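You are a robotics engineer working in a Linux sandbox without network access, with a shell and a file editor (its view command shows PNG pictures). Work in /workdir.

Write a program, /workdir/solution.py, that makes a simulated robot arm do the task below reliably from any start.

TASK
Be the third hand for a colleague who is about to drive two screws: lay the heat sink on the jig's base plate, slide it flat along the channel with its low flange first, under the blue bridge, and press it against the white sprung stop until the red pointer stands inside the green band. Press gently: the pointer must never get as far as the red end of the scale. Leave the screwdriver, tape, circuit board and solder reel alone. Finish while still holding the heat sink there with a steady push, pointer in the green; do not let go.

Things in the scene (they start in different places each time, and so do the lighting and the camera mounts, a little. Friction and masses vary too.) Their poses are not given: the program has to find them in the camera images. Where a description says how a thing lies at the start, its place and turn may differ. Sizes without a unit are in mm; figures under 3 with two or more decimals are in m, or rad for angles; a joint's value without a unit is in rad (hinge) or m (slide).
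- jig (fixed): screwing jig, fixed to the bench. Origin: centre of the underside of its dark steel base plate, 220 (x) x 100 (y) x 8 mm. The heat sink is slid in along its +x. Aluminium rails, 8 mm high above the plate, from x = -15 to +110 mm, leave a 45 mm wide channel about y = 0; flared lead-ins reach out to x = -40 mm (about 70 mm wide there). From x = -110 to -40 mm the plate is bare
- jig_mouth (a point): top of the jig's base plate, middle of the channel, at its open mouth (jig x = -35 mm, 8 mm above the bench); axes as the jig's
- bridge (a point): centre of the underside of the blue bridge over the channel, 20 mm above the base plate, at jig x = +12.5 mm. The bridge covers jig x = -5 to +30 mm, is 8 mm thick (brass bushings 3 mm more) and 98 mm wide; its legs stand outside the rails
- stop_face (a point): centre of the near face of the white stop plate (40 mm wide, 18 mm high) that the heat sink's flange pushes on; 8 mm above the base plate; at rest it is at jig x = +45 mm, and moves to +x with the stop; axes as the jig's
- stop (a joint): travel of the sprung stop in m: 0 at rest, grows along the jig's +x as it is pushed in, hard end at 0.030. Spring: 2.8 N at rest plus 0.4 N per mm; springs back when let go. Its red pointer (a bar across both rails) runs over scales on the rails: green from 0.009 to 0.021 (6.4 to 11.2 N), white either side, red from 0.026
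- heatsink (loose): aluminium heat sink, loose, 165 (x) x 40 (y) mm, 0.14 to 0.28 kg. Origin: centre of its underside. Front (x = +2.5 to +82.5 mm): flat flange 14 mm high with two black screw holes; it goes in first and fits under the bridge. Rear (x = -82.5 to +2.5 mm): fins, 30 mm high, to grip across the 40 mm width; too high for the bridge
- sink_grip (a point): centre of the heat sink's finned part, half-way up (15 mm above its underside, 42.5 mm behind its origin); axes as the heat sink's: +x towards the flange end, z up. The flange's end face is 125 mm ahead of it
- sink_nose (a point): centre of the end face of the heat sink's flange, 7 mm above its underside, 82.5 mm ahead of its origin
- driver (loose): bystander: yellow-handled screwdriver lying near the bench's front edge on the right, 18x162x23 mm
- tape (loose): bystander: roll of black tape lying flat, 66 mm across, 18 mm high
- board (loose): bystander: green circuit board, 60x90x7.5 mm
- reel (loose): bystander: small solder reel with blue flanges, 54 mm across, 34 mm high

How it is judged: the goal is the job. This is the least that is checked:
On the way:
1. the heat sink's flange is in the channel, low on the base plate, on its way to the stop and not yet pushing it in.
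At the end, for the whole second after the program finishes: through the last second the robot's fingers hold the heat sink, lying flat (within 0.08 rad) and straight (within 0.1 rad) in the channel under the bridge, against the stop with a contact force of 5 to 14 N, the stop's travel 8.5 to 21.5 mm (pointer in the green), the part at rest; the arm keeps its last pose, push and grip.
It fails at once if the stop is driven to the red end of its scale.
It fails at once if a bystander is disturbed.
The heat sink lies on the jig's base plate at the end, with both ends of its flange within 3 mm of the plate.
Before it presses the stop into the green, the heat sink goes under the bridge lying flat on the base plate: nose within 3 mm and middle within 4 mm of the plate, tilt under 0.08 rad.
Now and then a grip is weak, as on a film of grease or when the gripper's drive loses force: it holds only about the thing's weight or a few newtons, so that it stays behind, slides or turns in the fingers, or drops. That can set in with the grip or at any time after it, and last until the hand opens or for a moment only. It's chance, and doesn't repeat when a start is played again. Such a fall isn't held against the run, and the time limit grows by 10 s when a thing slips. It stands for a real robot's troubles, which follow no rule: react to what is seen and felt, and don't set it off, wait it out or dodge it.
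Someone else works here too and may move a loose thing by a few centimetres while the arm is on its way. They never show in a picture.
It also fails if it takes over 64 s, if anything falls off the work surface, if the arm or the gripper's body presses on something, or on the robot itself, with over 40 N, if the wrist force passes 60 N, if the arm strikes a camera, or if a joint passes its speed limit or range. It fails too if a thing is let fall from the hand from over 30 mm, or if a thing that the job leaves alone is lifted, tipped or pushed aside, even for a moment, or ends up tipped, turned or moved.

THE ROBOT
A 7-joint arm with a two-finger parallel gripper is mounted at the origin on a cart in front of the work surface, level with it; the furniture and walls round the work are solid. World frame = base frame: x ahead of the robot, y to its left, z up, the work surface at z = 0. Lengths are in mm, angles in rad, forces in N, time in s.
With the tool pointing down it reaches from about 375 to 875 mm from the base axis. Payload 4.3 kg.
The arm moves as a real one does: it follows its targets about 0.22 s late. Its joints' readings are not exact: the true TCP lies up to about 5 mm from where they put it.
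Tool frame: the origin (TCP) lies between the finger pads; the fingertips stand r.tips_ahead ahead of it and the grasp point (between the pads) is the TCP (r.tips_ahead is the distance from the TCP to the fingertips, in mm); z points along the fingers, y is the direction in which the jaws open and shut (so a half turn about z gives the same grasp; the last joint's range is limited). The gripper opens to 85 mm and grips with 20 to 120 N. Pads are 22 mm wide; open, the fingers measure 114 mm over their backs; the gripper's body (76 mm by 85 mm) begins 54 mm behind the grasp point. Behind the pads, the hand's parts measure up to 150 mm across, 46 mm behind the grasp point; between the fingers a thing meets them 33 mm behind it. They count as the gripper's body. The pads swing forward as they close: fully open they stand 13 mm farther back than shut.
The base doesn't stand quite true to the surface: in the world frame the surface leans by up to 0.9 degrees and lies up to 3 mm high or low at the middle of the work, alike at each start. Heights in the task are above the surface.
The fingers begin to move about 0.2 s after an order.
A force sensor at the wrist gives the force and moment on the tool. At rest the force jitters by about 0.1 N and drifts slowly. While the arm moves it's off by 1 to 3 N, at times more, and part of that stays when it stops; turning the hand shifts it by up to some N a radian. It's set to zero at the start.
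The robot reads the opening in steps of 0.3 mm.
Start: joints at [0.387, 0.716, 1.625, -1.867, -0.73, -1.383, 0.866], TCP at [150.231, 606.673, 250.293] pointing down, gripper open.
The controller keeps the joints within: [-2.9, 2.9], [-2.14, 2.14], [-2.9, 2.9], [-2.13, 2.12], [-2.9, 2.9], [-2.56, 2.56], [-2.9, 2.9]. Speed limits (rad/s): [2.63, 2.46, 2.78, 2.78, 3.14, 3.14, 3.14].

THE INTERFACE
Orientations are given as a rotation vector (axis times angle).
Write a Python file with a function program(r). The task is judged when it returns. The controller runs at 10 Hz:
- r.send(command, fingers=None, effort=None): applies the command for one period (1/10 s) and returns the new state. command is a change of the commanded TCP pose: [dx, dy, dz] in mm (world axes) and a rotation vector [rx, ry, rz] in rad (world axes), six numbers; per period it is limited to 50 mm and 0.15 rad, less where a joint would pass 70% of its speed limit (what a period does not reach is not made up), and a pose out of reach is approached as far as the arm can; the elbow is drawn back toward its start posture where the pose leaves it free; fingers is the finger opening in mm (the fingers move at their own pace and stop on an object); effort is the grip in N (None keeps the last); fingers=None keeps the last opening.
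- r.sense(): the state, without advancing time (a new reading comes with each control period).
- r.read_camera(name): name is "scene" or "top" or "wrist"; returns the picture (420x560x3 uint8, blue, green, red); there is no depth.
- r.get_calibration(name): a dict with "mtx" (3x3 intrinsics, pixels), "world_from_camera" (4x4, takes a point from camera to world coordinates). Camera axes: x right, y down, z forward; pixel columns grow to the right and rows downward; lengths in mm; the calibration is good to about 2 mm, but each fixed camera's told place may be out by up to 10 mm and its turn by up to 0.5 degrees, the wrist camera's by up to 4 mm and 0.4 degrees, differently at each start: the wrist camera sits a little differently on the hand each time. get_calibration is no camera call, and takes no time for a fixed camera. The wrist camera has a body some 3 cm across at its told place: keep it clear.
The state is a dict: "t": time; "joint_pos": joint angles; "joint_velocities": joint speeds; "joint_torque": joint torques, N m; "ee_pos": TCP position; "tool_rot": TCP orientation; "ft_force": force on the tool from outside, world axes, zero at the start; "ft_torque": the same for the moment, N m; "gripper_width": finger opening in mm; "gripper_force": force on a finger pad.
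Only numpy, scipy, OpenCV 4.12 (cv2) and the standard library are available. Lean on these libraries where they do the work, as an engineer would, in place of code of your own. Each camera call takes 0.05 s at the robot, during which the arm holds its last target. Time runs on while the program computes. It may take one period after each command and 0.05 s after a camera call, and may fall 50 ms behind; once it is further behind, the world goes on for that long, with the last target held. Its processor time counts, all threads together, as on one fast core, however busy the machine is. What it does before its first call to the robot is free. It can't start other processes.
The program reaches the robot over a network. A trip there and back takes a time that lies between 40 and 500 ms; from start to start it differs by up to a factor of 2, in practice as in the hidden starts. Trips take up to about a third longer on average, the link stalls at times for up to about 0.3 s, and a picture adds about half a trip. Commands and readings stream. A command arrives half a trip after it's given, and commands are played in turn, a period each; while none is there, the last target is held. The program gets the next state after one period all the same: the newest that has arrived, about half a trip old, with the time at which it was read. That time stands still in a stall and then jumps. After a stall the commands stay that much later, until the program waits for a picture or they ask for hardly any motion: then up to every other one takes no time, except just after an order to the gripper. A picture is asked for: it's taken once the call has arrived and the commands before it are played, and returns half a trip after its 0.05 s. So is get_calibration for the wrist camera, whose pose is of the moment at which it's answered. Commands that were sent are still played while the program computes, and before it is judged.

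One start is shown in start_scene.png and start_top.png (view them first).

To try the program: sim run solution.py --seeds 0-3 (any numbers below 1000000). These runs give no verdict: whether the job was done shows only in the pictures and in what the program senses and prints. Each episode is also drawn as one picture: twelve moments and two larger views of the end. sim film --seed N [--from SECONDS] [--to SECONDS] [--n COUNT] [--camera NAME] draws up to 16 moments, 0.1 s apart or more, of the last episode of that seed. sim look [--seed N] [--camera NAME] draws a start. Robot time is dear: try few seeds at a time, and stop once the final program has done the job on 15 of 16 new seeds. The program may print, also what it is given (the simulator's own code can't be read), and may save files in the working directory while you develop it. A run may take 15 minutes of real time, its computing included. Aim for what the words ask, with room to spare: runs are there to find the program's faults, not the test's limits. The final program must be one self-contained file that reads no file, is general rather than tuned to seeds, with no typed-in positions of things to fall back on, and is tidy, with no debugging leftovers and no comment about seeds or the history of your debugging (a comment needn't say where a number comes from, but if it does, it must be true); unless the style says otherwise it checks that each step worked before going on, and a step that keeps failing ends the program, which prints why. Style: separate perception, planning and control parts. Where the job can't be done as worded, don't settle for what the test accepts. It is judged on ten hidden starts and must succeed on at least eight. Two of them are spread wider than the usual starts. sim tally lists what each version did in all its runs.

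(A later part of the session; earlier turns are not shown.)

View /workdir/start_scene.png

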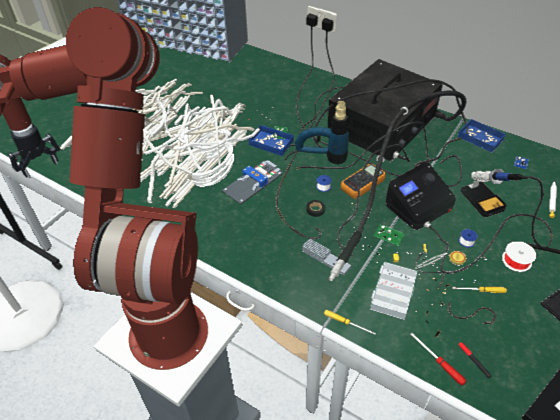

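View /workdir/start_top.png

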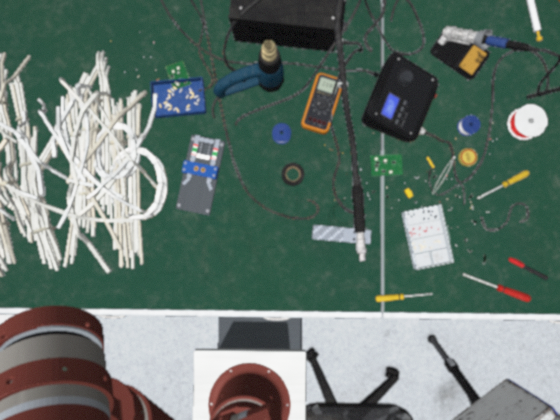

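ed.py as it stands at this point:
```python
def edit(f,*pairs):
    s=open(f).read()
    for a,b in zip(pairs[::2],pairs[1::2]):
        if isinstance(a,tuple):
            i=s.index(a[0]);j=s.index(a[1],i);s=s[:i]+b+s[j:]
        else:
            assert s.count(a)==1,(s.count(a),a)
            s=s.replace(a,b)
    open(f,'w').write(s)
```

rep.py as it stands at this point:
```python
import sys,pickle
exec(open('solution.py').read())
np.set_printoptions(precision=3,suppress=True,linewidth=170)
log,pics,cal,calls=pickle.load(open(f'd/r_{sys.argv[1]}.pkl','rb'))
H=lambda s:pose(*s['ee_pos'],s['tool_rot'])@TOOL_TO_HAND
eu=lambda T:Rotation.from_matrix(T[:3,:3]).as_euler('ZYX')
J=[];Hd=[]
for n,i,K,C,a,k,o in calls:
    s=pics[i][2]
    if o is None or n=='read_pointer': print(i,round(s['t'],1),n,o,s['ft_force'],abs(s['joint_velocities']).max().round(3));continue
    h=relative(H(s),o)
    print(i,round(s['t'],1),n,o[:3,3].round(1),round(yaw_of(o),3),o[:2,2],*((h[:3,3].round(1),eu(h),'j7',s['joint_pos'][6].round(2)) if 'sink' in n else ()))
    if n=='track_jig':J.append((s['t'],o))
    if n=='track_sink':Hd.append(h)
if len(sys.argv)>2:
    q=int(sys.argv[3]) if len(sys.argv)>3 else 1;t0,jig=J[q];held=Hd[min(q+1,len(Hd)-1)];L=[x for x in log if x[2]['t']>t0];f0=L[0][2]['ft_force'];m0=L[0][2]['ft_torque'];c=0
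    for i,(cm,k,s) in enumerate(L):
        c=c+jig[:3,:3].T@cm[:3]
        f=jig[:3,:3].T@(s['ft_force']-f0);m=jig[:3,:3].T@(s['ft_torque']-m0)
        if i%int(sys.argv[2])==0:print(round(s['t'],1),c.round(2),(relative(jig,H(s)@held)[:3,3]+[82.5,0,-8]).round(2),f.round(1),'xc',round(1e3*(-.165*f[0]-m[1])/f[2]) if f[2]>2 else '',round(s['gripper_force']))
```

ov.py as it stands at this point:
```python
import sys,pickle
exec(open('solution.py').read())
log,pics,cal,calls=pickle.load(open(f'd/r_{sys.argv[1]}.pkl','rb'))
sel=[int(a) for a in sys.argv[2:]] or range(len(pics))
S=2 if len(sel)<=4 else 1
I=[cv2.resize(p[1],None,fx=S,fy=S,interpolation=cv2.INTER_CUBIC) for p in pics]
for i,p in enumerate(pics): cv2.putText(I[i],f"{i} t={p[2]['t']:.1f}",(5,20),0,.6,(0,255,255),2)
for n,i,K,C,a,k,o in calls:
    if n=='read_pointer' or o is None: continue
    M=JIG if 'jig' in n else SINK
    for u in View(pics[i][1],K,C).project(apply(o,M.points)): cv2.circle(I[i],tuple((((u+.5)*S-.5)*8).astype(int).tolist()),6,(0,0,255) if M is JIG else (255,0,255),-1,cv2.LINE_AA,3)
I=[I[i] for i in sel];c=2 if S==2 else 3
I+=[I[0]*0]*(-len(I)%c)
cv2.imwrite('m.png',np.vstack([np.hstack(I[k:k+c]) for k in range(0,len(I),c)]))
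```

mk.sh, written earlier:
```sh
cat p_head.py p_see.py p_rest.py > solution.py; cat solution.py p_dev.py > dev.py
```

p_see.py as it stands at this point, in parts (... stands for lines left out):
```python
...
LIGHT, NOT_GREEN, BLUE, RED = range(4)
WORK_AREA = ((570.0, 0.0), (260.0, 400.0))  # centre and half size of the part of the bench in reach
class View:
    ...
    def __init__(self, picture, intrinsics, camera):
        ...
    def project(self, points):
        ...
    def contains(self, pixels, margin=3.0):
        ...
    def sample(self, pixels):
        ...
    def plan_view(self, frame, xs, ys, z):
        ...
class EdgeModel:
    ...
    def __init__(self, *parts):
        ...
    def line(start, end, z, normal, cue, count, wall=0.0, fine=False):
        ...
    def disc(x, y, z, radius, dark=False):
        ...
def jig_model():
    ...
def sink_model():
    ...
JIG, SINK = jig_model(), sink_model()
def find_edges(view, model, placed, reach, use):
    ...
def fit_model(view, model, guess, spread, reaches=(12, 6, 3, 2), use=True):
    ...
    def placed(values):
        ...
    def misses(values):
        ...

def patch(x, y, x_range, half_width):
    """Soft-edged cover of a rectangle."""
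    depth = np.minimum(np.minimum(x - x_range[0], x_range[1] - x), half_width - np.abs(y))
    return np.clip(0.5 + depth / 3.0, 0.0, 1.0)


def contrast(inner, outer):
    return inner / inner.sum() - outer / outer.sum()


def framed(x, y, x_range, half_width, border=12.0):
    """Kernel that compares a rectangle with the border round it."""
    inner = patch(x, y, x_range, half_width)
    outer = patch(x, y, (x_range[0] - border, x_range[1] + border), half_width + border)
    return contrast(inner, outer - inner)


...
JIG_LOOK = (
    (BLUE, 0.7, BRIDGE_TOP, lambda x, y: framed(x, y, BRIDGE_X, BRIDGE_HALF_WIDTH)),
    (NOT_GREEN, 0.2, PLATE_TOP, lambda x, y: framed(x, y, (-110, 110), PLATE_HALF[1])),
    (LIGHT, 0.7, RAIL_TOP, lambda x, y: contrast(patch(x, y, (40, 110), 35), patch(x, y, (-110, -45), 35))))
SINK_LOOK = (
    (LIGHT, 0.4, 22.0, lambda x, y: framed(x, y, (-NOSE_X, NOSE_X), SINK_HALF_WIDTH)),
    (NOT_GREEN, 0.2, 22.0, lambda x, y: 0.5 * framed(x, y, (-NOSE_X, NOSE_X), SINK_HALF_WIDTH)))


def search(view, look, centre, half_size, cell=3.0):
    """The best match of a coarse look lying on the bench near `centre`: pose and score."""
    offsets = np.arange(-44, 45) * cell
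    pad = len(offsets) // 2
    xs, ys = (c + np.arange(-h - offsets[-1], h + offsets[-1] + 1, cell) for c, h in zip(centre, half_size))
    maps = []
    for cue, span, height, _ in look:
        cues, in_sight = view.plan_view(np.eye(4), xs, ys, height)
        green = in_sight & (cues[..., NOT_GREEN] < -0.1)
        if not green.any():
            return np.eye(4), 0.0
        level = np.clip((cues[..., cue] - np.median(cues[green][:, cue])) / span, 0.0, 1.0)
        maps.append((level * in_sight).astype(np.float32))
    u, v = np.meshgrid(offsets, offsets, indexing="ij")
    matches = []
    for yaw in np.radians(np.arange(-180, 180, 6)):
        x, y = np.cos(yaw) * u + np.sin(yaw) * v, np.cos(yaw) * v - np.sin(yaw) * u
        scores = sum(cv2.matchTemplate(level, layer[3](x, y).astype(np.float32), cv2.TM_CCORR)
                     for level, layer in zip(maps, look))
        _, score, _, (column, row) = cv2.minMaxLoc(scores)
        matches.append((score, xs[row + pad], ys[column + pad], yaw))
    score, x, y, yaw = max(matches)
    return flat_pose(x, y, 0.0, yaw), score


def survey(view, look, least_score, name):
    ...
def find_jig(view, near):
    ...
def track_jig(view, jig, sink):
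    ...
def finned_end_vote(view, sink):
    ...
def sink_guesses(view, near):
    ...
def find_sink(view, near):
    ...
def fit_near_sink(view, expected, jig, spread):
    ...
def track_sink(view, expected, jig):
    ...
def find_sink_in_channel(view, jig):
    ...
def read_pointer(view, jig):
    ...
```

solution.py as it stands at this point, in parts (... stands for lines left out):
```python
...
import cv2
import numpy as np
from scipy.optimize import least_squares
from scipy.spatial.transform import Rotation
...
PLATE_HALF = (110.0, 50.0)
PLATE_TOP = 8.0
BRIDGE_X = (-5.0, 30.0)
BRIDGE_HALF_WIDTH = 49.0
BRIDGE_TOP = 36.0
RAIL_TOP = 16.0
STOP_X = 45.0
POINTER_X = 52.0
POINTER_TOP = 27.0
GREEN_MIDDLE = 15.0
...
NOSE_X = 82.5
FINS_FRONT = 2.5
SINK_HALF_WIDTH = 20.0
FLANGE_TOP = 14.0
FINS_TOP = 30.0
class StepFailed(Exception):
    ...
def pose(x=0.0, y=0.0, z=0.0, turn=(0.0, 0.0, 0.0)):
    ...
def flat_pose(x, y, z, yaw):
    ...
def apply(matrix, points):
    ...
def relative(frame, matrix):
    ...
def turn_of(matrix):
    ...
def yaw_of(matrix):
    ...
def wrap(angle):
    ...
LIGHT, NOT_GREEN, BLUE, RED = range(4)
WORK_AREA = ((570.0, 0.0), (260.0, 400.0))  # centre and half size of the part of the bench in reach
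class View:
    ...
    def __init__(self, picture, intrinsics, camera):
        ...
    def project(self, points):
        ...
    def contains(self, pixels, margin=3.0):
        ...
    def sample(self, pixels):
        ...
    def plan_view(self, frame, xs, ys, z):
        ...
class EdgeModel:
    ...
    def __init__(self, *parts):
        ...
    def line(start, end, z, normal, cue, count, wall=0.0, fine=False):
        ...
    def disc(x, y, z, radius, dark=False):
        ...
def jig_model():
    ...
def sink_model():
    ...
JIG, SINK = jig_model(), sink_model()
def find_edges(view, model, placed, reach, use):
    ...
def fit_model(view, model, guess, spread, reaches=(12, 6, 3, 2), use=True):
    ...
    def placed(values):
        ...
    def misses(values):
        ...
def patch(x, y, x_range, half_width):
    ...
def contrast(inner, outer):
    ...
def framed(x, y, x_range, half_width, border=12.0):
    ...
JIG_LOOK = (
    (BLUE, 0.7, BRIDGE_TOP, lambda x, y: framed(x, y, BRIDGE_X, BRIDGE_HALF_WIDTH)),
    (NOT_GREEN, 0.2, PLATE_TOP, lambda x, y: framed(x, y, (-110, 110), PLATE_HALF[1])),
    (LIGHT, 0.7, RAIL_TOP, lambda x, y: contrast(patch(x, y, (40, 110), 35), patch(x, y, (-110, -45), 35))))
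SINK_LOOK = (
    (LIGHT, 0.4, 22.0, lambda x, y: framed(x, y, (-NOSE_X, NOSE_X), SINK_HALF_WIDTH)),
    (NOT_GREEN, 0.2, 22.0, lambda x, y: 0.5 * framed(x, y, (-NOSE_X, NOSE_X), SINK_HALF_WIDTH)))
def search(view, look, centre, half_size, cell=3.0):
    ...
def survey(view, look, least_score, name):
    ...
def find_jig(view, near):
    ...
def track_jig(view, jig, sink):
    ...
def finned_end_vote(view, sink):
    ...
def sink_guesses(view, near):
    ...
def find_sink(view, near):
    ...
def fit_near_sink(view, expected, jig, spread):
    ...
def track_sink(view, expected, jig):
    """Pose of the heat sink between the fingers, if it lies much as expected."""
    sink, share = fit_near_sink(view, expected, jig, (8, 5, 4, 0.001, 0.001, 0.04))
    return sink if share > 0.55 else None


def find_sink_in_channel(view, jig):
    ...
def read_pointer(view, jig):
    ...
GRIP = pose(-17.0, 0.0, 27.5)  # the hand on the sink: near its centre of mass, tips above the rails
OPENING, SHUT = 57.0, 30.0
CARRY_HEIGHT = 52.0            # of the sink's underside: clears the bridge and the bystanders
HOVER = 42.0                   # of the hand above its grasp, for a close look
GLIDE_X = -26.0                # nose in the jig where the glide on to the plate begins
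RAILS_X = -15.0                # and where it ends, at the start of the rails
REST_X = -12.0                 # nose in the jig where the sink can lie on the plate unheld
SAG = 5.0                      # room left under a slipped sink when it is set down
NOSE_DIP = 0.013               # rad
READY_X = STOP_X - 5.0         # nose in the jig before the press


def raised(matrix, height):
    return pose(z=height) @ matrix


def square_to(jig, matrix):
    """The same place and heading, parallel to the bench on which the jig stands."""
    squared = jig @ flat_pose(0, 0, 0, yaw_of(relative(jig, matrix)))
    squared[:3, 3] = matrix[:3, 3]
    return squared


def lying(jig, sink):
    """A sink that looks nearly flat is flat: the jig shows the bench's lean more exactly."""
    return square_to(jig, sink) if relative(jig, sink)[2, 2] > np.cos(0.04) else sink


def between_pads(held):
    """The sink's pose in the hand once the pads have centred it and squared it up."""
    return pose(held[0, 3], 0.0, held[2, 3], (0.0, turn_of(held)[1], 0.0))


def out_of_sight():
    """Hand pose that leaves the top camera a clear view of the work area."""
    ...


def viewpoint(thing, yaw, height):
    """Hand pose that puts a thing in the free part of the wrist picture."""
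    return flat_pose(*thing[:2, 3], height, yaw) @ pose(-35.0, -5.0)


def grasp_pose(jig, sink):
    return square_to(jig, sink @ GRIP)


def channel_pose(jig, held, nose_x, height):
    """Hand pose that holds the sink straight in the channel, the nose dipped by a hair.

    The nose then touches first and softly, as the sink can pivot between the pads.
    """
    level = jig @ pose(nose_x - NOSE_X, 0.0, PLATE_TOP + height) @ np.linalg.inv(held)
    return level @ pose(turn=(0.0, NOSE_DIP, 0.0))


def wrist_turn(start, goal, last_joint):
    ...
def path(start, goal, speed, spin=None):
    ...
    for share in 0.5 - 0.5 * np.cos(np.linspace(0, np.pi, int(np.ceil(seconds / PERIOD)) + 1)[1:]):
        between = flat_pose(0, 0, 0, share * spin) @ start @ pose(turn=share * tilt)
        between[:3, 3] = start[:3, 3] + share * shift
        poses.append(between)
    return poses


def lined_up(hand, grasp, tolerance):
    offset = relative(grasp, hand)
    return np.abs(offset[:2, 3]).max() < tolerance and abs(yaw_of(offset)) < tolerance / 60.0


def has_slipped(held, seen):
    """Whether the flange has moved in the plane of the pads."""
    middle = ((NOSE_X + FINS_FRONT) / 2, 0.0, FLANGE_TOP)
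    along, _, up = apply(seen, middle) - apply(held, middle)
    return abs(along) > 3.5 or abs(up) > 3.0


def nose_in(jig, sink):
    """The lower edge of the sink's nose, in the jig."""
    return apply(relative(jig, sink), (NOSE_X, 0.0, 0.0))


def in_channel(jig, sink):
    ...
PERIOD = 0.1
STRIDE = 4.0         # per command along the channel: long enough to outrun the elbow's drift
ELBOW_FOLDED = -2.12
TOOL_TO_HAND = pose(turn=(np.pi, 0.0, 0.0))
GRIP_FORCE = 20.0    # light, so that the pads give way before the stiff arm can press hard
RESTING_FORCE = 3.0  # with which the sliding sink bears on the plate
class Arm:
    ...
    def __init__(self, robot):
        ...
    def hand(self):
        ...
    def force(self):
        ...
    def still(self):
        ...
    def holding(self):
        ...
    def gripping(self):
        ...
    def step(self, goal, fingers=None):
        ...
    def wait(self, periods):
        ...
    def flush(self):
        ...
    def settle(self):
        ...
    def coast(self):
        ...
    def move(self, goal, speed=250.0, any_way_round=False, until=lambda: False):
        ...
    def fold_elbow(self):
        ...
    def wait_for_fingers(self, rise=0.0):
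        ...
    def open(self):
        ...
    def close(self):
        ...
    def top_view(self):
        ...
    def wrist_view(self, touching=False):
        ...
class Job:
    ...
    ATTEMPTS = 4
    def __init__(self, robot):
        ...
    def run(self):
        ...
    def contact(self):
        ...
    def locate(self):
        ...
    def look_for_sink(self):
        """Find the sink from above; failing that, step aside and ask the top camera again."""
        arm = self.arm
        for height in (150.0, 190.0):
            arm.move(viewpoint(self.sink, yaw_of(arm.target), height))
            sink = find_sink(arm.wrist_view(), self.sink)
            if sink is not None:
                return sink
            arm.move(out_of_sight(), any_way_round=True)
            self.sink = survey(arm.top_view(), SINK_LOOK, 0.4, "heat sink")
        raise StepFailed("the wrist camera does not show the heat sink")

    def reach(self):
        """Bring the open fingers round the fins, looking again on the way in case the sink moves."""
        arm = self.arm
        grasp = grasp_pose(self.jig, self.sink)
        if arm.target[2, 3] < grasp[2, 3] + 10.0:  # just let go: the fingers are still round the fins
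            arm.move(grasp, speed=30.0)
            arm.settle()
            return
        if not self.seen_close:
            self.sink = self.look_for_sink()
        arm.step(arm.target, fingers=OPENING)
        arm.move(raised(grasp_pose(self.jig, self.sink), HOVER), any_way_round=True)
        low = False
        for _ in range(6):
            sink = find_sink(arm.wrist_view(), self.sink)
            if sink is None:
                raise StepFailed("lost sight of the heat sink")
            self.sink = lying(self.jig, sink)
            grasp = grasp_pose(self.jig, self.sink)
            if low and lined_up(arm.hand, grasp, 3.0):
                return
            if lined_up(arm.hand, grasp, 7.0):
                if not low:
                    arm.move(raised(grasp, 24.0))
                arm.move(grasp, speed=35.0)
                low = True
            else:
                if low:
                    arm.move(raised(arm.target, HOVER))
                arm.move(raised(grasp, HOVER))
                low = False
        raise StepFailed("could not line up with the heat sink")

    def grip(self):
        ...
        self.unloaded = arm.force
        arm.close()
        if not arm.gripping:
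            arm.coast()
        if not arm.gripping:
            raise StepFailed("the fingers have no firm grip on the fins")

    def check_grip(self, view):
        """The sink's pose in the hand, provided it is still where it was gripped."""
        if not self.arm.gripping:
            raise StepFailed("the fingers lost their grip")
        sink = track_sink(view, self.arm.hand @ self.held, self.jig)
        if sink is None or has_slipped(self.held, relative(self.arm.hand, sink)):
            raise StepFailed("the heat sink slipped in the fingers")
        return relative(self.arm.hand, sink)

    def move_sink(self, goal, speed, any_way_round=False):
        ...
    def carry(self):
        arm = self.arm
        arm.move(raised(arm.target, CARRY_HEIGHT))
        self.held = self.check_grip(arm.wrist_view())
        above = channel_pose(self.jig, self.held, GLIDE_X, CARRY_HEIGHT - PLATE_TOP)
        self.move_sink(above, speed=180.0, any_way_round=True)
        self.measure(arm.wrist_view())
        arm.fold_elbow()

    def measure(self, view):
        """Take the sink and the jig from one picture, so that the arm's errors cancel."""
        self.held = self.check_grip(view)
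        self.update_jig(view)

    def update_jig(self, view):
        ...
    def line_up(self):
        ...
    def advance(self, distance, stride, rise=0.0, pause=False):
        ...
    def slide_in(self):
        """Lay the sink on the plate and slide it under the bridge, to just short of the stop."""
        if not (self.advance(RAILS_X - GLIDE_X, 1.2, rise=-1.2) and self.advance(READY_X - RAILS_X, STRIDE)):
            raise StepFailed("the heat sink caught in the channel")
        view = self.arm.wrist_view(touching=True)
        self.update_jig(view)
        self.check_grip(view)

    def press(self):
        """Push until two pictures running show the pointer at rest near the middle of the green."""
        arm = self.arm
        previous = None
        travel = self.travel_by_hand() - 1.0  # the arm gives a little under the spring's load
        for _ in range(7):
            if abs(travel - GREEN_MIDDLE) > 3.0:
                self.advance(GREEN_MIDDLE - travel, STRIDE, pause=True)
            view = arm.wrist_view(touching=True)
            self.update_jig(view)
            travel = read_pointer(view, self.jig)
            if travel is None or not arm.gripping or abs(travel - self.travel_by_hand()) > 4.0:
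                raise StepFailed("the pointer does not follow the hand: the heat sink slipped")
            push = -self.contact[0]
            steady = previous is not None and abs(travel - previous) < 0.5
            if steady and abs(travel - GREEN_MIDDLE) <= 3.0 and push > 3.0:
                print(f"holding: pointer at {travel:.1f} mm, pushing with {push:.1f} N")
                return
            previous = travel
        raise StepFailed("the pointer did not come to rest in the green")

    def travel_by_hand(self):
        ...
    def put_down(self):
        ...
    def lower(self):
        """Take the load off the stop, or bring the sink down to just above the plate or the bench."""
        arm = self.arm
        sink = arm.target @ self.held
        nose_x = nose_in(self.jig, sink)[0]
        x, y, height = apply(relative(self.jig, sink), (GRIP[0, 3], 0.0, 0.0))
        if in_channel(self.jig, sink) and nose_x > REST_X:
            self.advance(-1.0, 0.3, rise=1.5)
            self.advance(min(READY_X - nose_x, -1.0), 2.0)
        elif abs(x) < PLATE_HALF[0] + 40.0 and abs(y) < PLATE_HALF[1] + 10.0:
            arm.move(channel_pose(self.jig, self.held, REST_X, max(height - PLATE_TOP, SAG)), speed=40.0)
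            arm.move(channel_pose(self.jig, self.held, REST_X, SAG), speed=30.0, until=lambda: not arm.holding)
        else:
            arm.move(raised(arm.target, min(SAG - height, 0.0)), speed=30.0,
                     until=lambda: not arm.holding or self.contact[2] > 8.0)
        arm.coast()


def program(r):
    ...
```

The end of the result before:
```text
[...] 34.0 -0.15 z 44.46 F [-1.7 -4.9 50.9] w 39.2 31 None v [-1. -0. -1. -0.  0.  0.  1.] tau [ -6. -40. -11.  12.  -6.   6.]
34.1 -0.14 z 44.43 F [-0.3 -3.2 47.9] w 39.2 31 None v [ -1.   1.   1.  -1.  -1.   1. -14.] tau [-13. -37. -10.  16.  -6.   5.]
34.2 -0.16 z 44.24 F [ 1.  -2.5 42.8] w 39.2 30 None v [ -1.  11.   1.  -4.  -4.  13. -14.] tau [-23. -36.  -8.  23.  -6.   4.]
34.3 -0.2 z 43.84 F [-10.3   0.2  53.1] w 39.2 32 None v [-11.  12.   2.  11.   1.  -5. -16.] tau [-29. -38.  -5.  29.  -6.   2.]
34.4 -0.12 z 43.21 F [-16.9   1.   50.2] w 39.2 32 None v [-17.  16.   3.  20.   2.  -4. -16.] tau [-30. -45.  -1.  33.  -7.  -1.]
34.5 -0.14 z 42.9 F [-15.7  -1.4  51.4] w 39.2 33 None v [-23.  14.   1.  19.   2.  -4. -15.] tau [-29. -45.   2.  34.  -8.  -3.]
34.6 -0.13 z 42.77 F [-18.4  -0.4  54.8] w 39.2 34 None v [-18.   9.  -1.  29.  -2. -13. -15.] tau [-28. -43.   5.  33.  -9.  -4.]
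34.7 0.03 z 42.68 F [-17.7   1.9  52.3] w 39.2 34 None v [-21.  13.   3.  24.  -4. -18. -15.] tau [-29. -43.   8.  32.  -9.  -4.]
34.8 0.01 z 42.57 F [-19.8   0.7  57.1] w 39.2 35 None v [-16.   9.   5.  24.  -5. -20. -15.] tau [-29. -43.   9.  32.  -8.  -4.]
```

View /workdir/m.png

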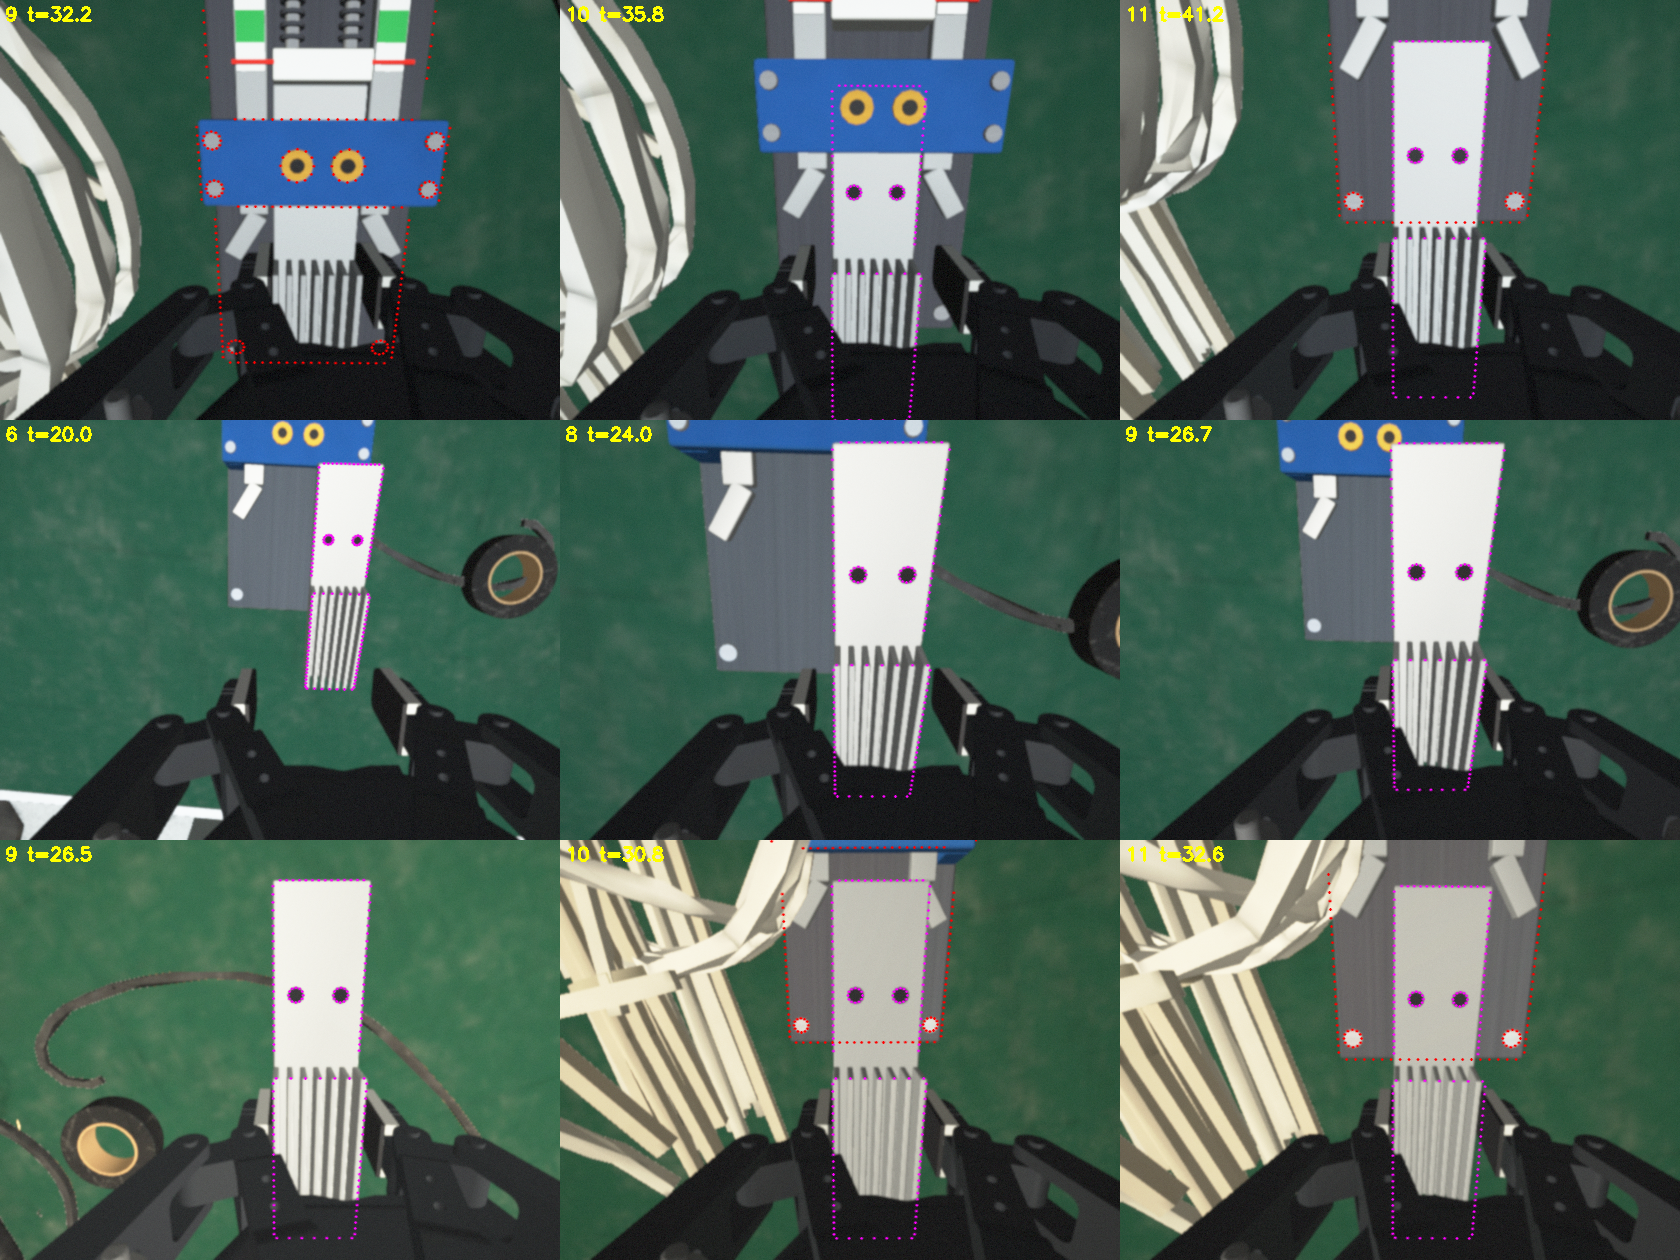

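```bash
cd /workdir; python3 - <<'E'
from ed import edit
edit('p_see.py','''0.001, 0.001, 0.04))
    return sink if share > 0.55''','''0.001, 0.001, 0.04))
    return sink if share > 0.65''')
edit('p_rest.py',
("def square_to","def between_pads"),'''def lying(jig, sink):
    """A sink that looks nearly flat is flat: the jig shows the bench's lean more exactly."""
    in_jig = relative(jig, sink)
    return jig @ flat_pose(*in_jig[:3, 3], yaw_of(in_jig)) if in_jig[2, 2] > np.cos(0.05) else sink


''',("def grasp_pose","def channel_pose"),'''def grasp_pose(sink):
    return sink @ GRIP


''',
("def lined_up","def nose_in"),'''def lined_up(hand, grasp, tolerance):
    aside = np.linalg.norm(hand[:2, 3] - grasp[:2, 3])
    return aside < tolerance and abs(yaw_of(relative(grasp, hand))) < tolerance / 60.0


def slip(held, seen):
    """How far the flange has moved in the plane of the pads."""
    middle = ((NOSE_X + FINS_FRONT) / 2, 0.0, FLANGE_TOP)
    along, _, up = apply(seen, middle) - apply(held, middle)
    return max(abs(along), abs(up))


''',
"def check_grip(self, view):","def check_grip(self, view, tolerance):",
"has_slipped(self.held, relative(self.arm.hand, sink))","slip(self.held, relative(self.arm.hand, sink)) > tolerance",
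"self.check_grip(arm.wrist_view())","self.check_grip(arm.wrist_view(), 3.0)",
'''        self.held = self.check_grip(view)
''','''        if self.contact[2] > 4.0:
            raise StepFailed("the heat sink touches down too early")
        self.held = self.check_grip(view, 1.3)
''',"        self.check_grip(view)\n","        self.check_grip(view, 3.0)\n",
'''        elif abs(x) <''','''        elif self.contact[2] > 4.0:
            return
        elif abs(x) <''',
'''            if sink is not None:
                return sink
''','''            if sink is not None:
                return lying(self.jig, sink)
''',"lined_up(arm.hand, grasp, 3.0)","lined_up(arm.hand, grasp, 3.5)",
'''            if travel is None or not arm.gripping or''','''            if travel is None:  # hidden: the sink's own place tells the travel, if it has not slipped
                self.check_grip(view, 3.0)
                travel = self.travel_by_hand()
            if not arm.gripping or''')
s=open('p_rest.py').read().replace("grasp_pose(self.jig, ","grasp_pose(");open('p_rest.py','w').write(s)
E
sh mk.sh; cat > t4.py <<'E'
import pickle,glob
exec(open('solution.py').read())
_f=fit_model;Q=[]
def fit_model(*a,**k):
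    o=_f(*a,**k);Q.append(o[1]);return o
SH={}
for f in sorted(glob.glob('d/r_*.pkl')):
    if '8199b' in f: continue
    log,pics,cal,calls=pickle.load(open(f,'rb'));c=cal['top'][0];im=pics[0][1].copy();mk=lambda im:View(im,c['mtx'],c['world_from_camera']);v=mk(im);o=[]
    for L,(a,b) in ((JIG_LOOK,(118,58)),(SINK_LOOK,(92,30))):
        T,s=search(v,L,*WORK_AREA);i2=im.copy();cv2.fillPoly(i2,[v.project(apply(T,[(a,b,15),(a,-b,15),(-a,-b,15),(-a,b,15)])).astype(np.int32)],np.median(im[270:300,170:300],(0,1)).tolist())
        T2,s2=search(mk(i2),L,*WORK_AREA);o+=[T[:2,3],round(s,2),T2[:2,3],round(s2,2),'|']
    print(f[4:9],*o)
    for n,i,K,C,a,k,_ in calls:
        Q.clear();globals()[n](View(pics[i][1],K,C),*a,**k)
        if Q: SH.setdefault(n,[]).append((round(float(max(Q)),2),f[4:9],i))
for n in SH: print(n,sorted(SH[n])[:5])
E
python3 t4.py; inj(){ (cat dev.py; echo "WHERE,AFTER,LEN,WIDTH='$2',$3,$4,$5"; cat p_inj.py) > inj.py; sim run inj.py --seeds $1; }; inj 23 line_up 9 1 41
```

```text
2475a [595. 152.] 1.52 [430. 347.] 1.24 | [ 586. -130.] 1.09 [619. 269.] 0.77 |
26f21 [574. 176.] 1.63 [427. 344.] 1.24 | [ 496. -184.] 1.0 [607. 260.] 0.72 |
3f00f [583. 170.] 1.55 [421. 356.] 1.29 | [628. -79.] 1.09 [610. 272.] 0.78 |
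45a11 [541. 140.] 1.39 [412. 329.] 1.18 | [ 475. -262.] 0.92 [613. 251.] 0.76 |
5e81e [598.  17.] 1.51 [424. 341.] 1.2 | [ 631. -187.] 0.93 [613. 257.] 0.71 |
61892 [541.  23.] 1.58 [418. 347.] 1.13 | [ 565. -196.] 1.11 [607. 266.] 0.71 |
6a922 [652. 104.] 1.64 [430. 341.] 1.28 | [ 616. -103.] 1.03 [616. 257.] 0.75 |
6c71e [637.  68.] 1.54 [421. 338.] 1.25 | [ 610. -184.] 0.99 [607. 254.] 0.72 |
7db4b [559. 218.] 1.4 [433. 350.] 1.12 | [ 541. -112.] 1.0 [823. 353.] 0.57 |
8397f [571. 188.] 1.6 [418. 356.] 1.18 | [502. -40.] 0.94 [607. 275.] 0.69 |
c70fd [616.  44.] 1.49 [427. 347.] 1.26 | [ 457. -265.] 1.03 [616. 266.] 0.72 |
ca7fe [598. 167.] 1.4 [436. 359.] 1.09 | [ 517. -178.] 1.02 [625. 272.] 0.6 |
d3d6a [604. 104.] 1.56 [436. 350.] 1.2 | [ 445. -145.] 1.0 [625. 266.] 0.71 |
e9ff5 [529. 134.] 1.45 [415. 344.] 1.27 | [601. -67.] 1.12 [601. 260.] 0.77 |
ea9b9 [640.  32.] 1.49 [442. 350.] 1.14 | [ 601. -202.] 0.99 [628. 269.] 0.67 |
f873a [553.  68.] 1.52 [427. 347.] 1.11 | [ 598. -235.] 0.9 [616. 266.] 0.62 |
f8948 [532. 167.] 1.51 [430. 350.] 1.24 | [ 433. -100.] 1.05 [619. 269.] 0.73 |
fa374 [568. 212.] 1.3 [433. 338.] 1.28 | [592. -46.] 1.12 [ 484. -313.] 0.65 |
find_jig [(0.77, 'fa374', 1), (0.88, '7db4b', 1), (0.94, 'f873a', 1), (0.95, '26f21', 1), (0.95, 'f8948', 1)]
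find_sink [(0.66, 'c70fd', 5), (0.68, 'ea9b9', 4), (0.77, 'c70fd', 2), (0.79, 'ea9b9', 2), (0.81, '8397f', 9)]
track_sink [(0.85, 'fa374', 11), (0.93, '8397f', 6), (0.93, 'ca7fe', 6), (0.93, 'f8948', 6), (0.93, 'fa374', 10)]
track_jig [(0.81, '7db4b', 9), (0.81, '7db4b', 10), (0.83, '7db4b', 8), (0.9, '8397f', 6), (0.9, 'fa374', 10)]
find_sink_in_channel [(1.0, '5e81e', 10), (1.0, 'ca7fe', 10)]
seed 23: stopped at 64.00 s: out of time (64.0 s, 2.52 s of it while the program computed)
  peaks (forces smoothed over 0.04 s; joint_speed as a share of its limit): {'wrist_N': 43.4, 'joint_speed': 0.48}; upsets: ['heatsink was moved 27 mm at 3.9 s']
  printed:
    LOG fa374
    inject 22.2417
    23.2 s: the heat sink touches down too early
    46.8 s: lost sight of the jig
seed 23 drawn, picture: /workdir/pics/film_30_23.png
1 run
```

```bash
cd /workdir; python3 - <<'E'
from ed import edit
edit('p_see.py',("def framed","def search"),'''def framed(x, y, x_range, half_width, strictness=1.0):
    """Kernel that compares a rectangle with the 12 mm border round it."""
    inner = patch(x, y, x_range, half_width)
    border = patch(x, y, (x_range[0] - 12.0, x_range[1] + 12.0), half_width + 12.0) - inner
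    return inner / inner.sum() - strictness * border / border.sum()


def light_end(x, y):
    """Kernel that tells the jig's light stop end from its bare end."""
    stop, bare = patch(x, y, (40, 110), 35), patch(x, y, (-110, -45), 35)
    return stop / stop.sum() - bare / bare.sum()


# Coarse looks of the things, in layers: cue, the range above the bench's own level over
# which it counts, height above the bench, kernel.
SINK_OUTLINE = ((-NOSE_X, NOSE_X), SINK_HALF_WIDTH)
JIG_LOOK = (
    (BLUE, (0.38, 0.55), BRIDGE_TOP, lambda x, y: framed(x, y, BRIDGE_X, BRIDGE_HALF_WIDTH)),
    (NOT_GREEN, (0.0, 0.2), PLATE_TOP, lambda x, y: 0.7 * framed(x, y, (-110, 110), PLATE_HALF[1])),
    (LIGHT, (0.0, 0.7), RAIL_TOP, lambda x, y: 0.4 * light_end(x, y)))
SINK_LOOK = (
    (LIGHT, (0.08, 0.35), 22.0, lambda x, y: framed(x, y, *SINK_OUTLINE, 1.4)),
    (NOT_GREEN, (0.04, 0.2), 22.0, lambda x, y: 0.5 * framed(x, y, *SINK_OUTLINE, 1.4)))


''',("def contrast","def framed"),"","for cue, span, height, _ in look","for cue, (low, high), height, _ in look",
"np.median(cues[green][:, cue])) / span","np.median(cues[green][:, cue]) - low) / (high - low)")
E
sh mk.sh; python3 t4.py; python3 rep.py fa374 | tail -n +6; python3 ov.py fa374 7 8 9 10 11 12 13 14 15 16 17 18
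```

View /workdir/m.png

```text
2475a [595. 152.] 1.27 [ 829. -388.] 0.77 | [ 586. -130.] 1.07 [619. 269.] 0.64 |
26f21 [574. 173.] 1.32 [ 829. -400.] 0.75 | [ 496. -184.] 0.93 [613. 260.] 0.61 |
3f00f [583. 167.] 1.32 [ 829. -388.] 0.74 | [628. -79.] 1.06 [610. 272.] 0.65 |
45a11 [541. 140.] 1.18 [ 829. -400.] 0.58 | [ 475. -262.] 0.95 [613. 251.] 0.65 |
5e81e [598.  17.] 1.15 [ 826. -400.] 0.68 | [ 631. -187.] 0.88 [613. 257.] 0.59 |
61892 [541.  23.] 1.29 [ 820. -394.] 0.78 | [ 565. -196.] 1.12 [607. 266.] 0.62 |
6a922 [652. 104.] 1.36 [ 829. -400.] 0.65 | [ 616. -103.] 0.97 [616. 254.] 0.62 |
6c71e [637.  65.] 1.26 [829. 179.] 0.64 | [ 610. -184.] 0.94 [607. 254.] 0.6 |
7db4b [559. 218.] 1.04 [ 829. -382.] 0.59 | [ 541. -112.] 0.96 [ 496. -298.] 0.51 |
8397f [571. 188.] 1.25 [ 826. -385.] 0.78 | [502. -40.] 0.88 [607. 272.] 0.58 |
c70fd [616.  44.] 1.28 [ 829. -394.] 0.8 | [ 457. -265.] 0.96 [616. 266.] 0.64 |
ca7fe [598. 167.] 1.09 [ 829. -391.] 0.56 | [ 517. -178.] 0.97 [625. 272.] 0.57 |
d3d6a [604. 104.] 1.24 [439. 347.] 0.55 | [ 445. -145.] 0.95 [625. 266.] 0.59 |
e9ff5 [532. 134.] 1.26 [ 820. -400.] 0.82 | [601. -67.] 1.12 [601. 260.] 0.66 |
ea9b9 [640.  32.] 1.13 [442. 350.] 0.52 | [ 601. -202.] 0.94 [628. 269.] 0.59 |
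f873a [553.  68.] 1.02 [ 829. -394.] 0.7 | [ 595. -238.] 0.84 [616. 266.] 0.55 |
f8948 [532. 164.] 1.16 [ 829. -391.] 0.8 | [ 433. -100.] 1.0 [616. 269.] 0.61 |
fa374 [568. 212.] 1.06 [ 829. -400.] 0.68 | [592. -46.] 1.1 [ 487. -313.] 0.64 |
find_jig [(0.77, 'fa374', 1), (0.88, '7db4b', 1), (0.94, 'f873a', 1), (0.95, '26f21', 1), (0.95, 'f8948', 1)]
find_sink [(0.61, 'fa374', 19), (0.66, 'c70fd', 5), (0.68, 'ea9b9', 4), (0.77, 'c70fd', 2), (0.78, 'fa374', 18)]
track_sink [(0.92, 'fa374', 6), (0.93, '8397f', 6), (0.93, 'ca7fe', 6), (0.93, 'f8948', 6), (0.93, 'fa374', 11)]
track_jig [(0.4, 'fa374', 15), (0.64, 'fa374', 14), (0.81, '7db4b', 9), (0.81, '7db4b', 10), (0.83, '7db4b', 8)]
find_sink_in_channel [(0.49, 'fa374', 16), (1.0, '5e81e', 10), (1.0, 'ca7fe', 10)]
6 21.4 track_sink [456.  245.7  58.2] -0.188 [ 0.011 -0.002] [ 17.    0.6 -28.3] [-0.  0. -0.] j7 1.15
6 21.4 track_jig [562.4 226.    5.1] -0.184 [-0.002  0.   ]
8 25.9 find_sink [454.6 246.6  13. ] -0.194 [-0.087  0.012] [  17.5    1.2 -125.4] [-0.01  -0.099  0.005] j7 1.08
9 28.0 find_sink [454.2 246.4  12.3] -0.192 [-0.092  0.02 ] [ 12.9  -0.8 -70.1] [ 0.001 -0.007 -0.007] j7 1.19
10 30.1 find_sink [454.6 246.3  13. ] -0.195 [-0.084  0.013] [ 17.2   0.3 -27.3] [-0.002  0.01   0.005] j7 1.23
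11 33.0 track_sink [454.5 246.5  66.5] -0.197 [-0.082  0.019] [ 17.5   0.7 -27.1] [-0.005  0.01   0.   ] j7 1.18
12 34.6 track_sink [455.6 246.   56.9] -0.183 [ 0.01  -0.003] [ 17.5   0.7 -27.1] [-0.004  0.01   0.   ] j7 1.05
12 34.6 track_jig [562.6 225.6   5.2] -0.184 [-0.003 -0.   ]
13 39.7 track_sink [455.2 245.4  18.9] -0.185 [ 0.01  -0.002] [ 17.5   0.7 -27.1] [-0.005  0.01   0.   ] j7 1.24
13 39.7 track_jig [562.5 225.6   4.7] -0.186 [-0.002  0.   ]
14 44.4 track_jig [563.3 226.5   6.3] -0.186 [-0.002 -0.001]
14 44.4 track_sink [520.7 234.1  14.6] -0.186 [ 0.011 -0.003] [ 17.5   0.8 -27. ] [-0.005  0.01   0.   ] j7 1.15
15 46.8 track_jig None [-11.02   -0.801   2.139] 0.001
16 50.2 find_sink_in_channel None [-1.504 -2.933  0.316] 0.001
17 52.5 find_sink [520.2 234.1  13.7] -0.189 [ 0.004 -0.001] [  17.    -0.4 -126.6] [-0.006  0.002 -0.003] j7 1.09
18 54.7 find_sink [520.3 233.6  13. ] -0.185 [ 0.005 -0.002] [ 17.    0.8 -70. ] [0.002 0.007 0.002] j7 1.17
19 57.2 find_sink [521.2 233.3  14.2] -0.188 [ 0.011 -0.003] [ 17.7  -0.2 -26.7] [-0.002  0.013 -0.001] j7 1.22
20 62.0 track_sink [456.6 247.1  16.7] -0.192 [ 0.012 -0.003] [ 18.1   0.6 -27.1] [-0.006  0.001 -0.   ] j7 1.23
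20 62.0 track_jig [562.7 225.7   5.1] -0.186 [-0.001 -0.001]
```

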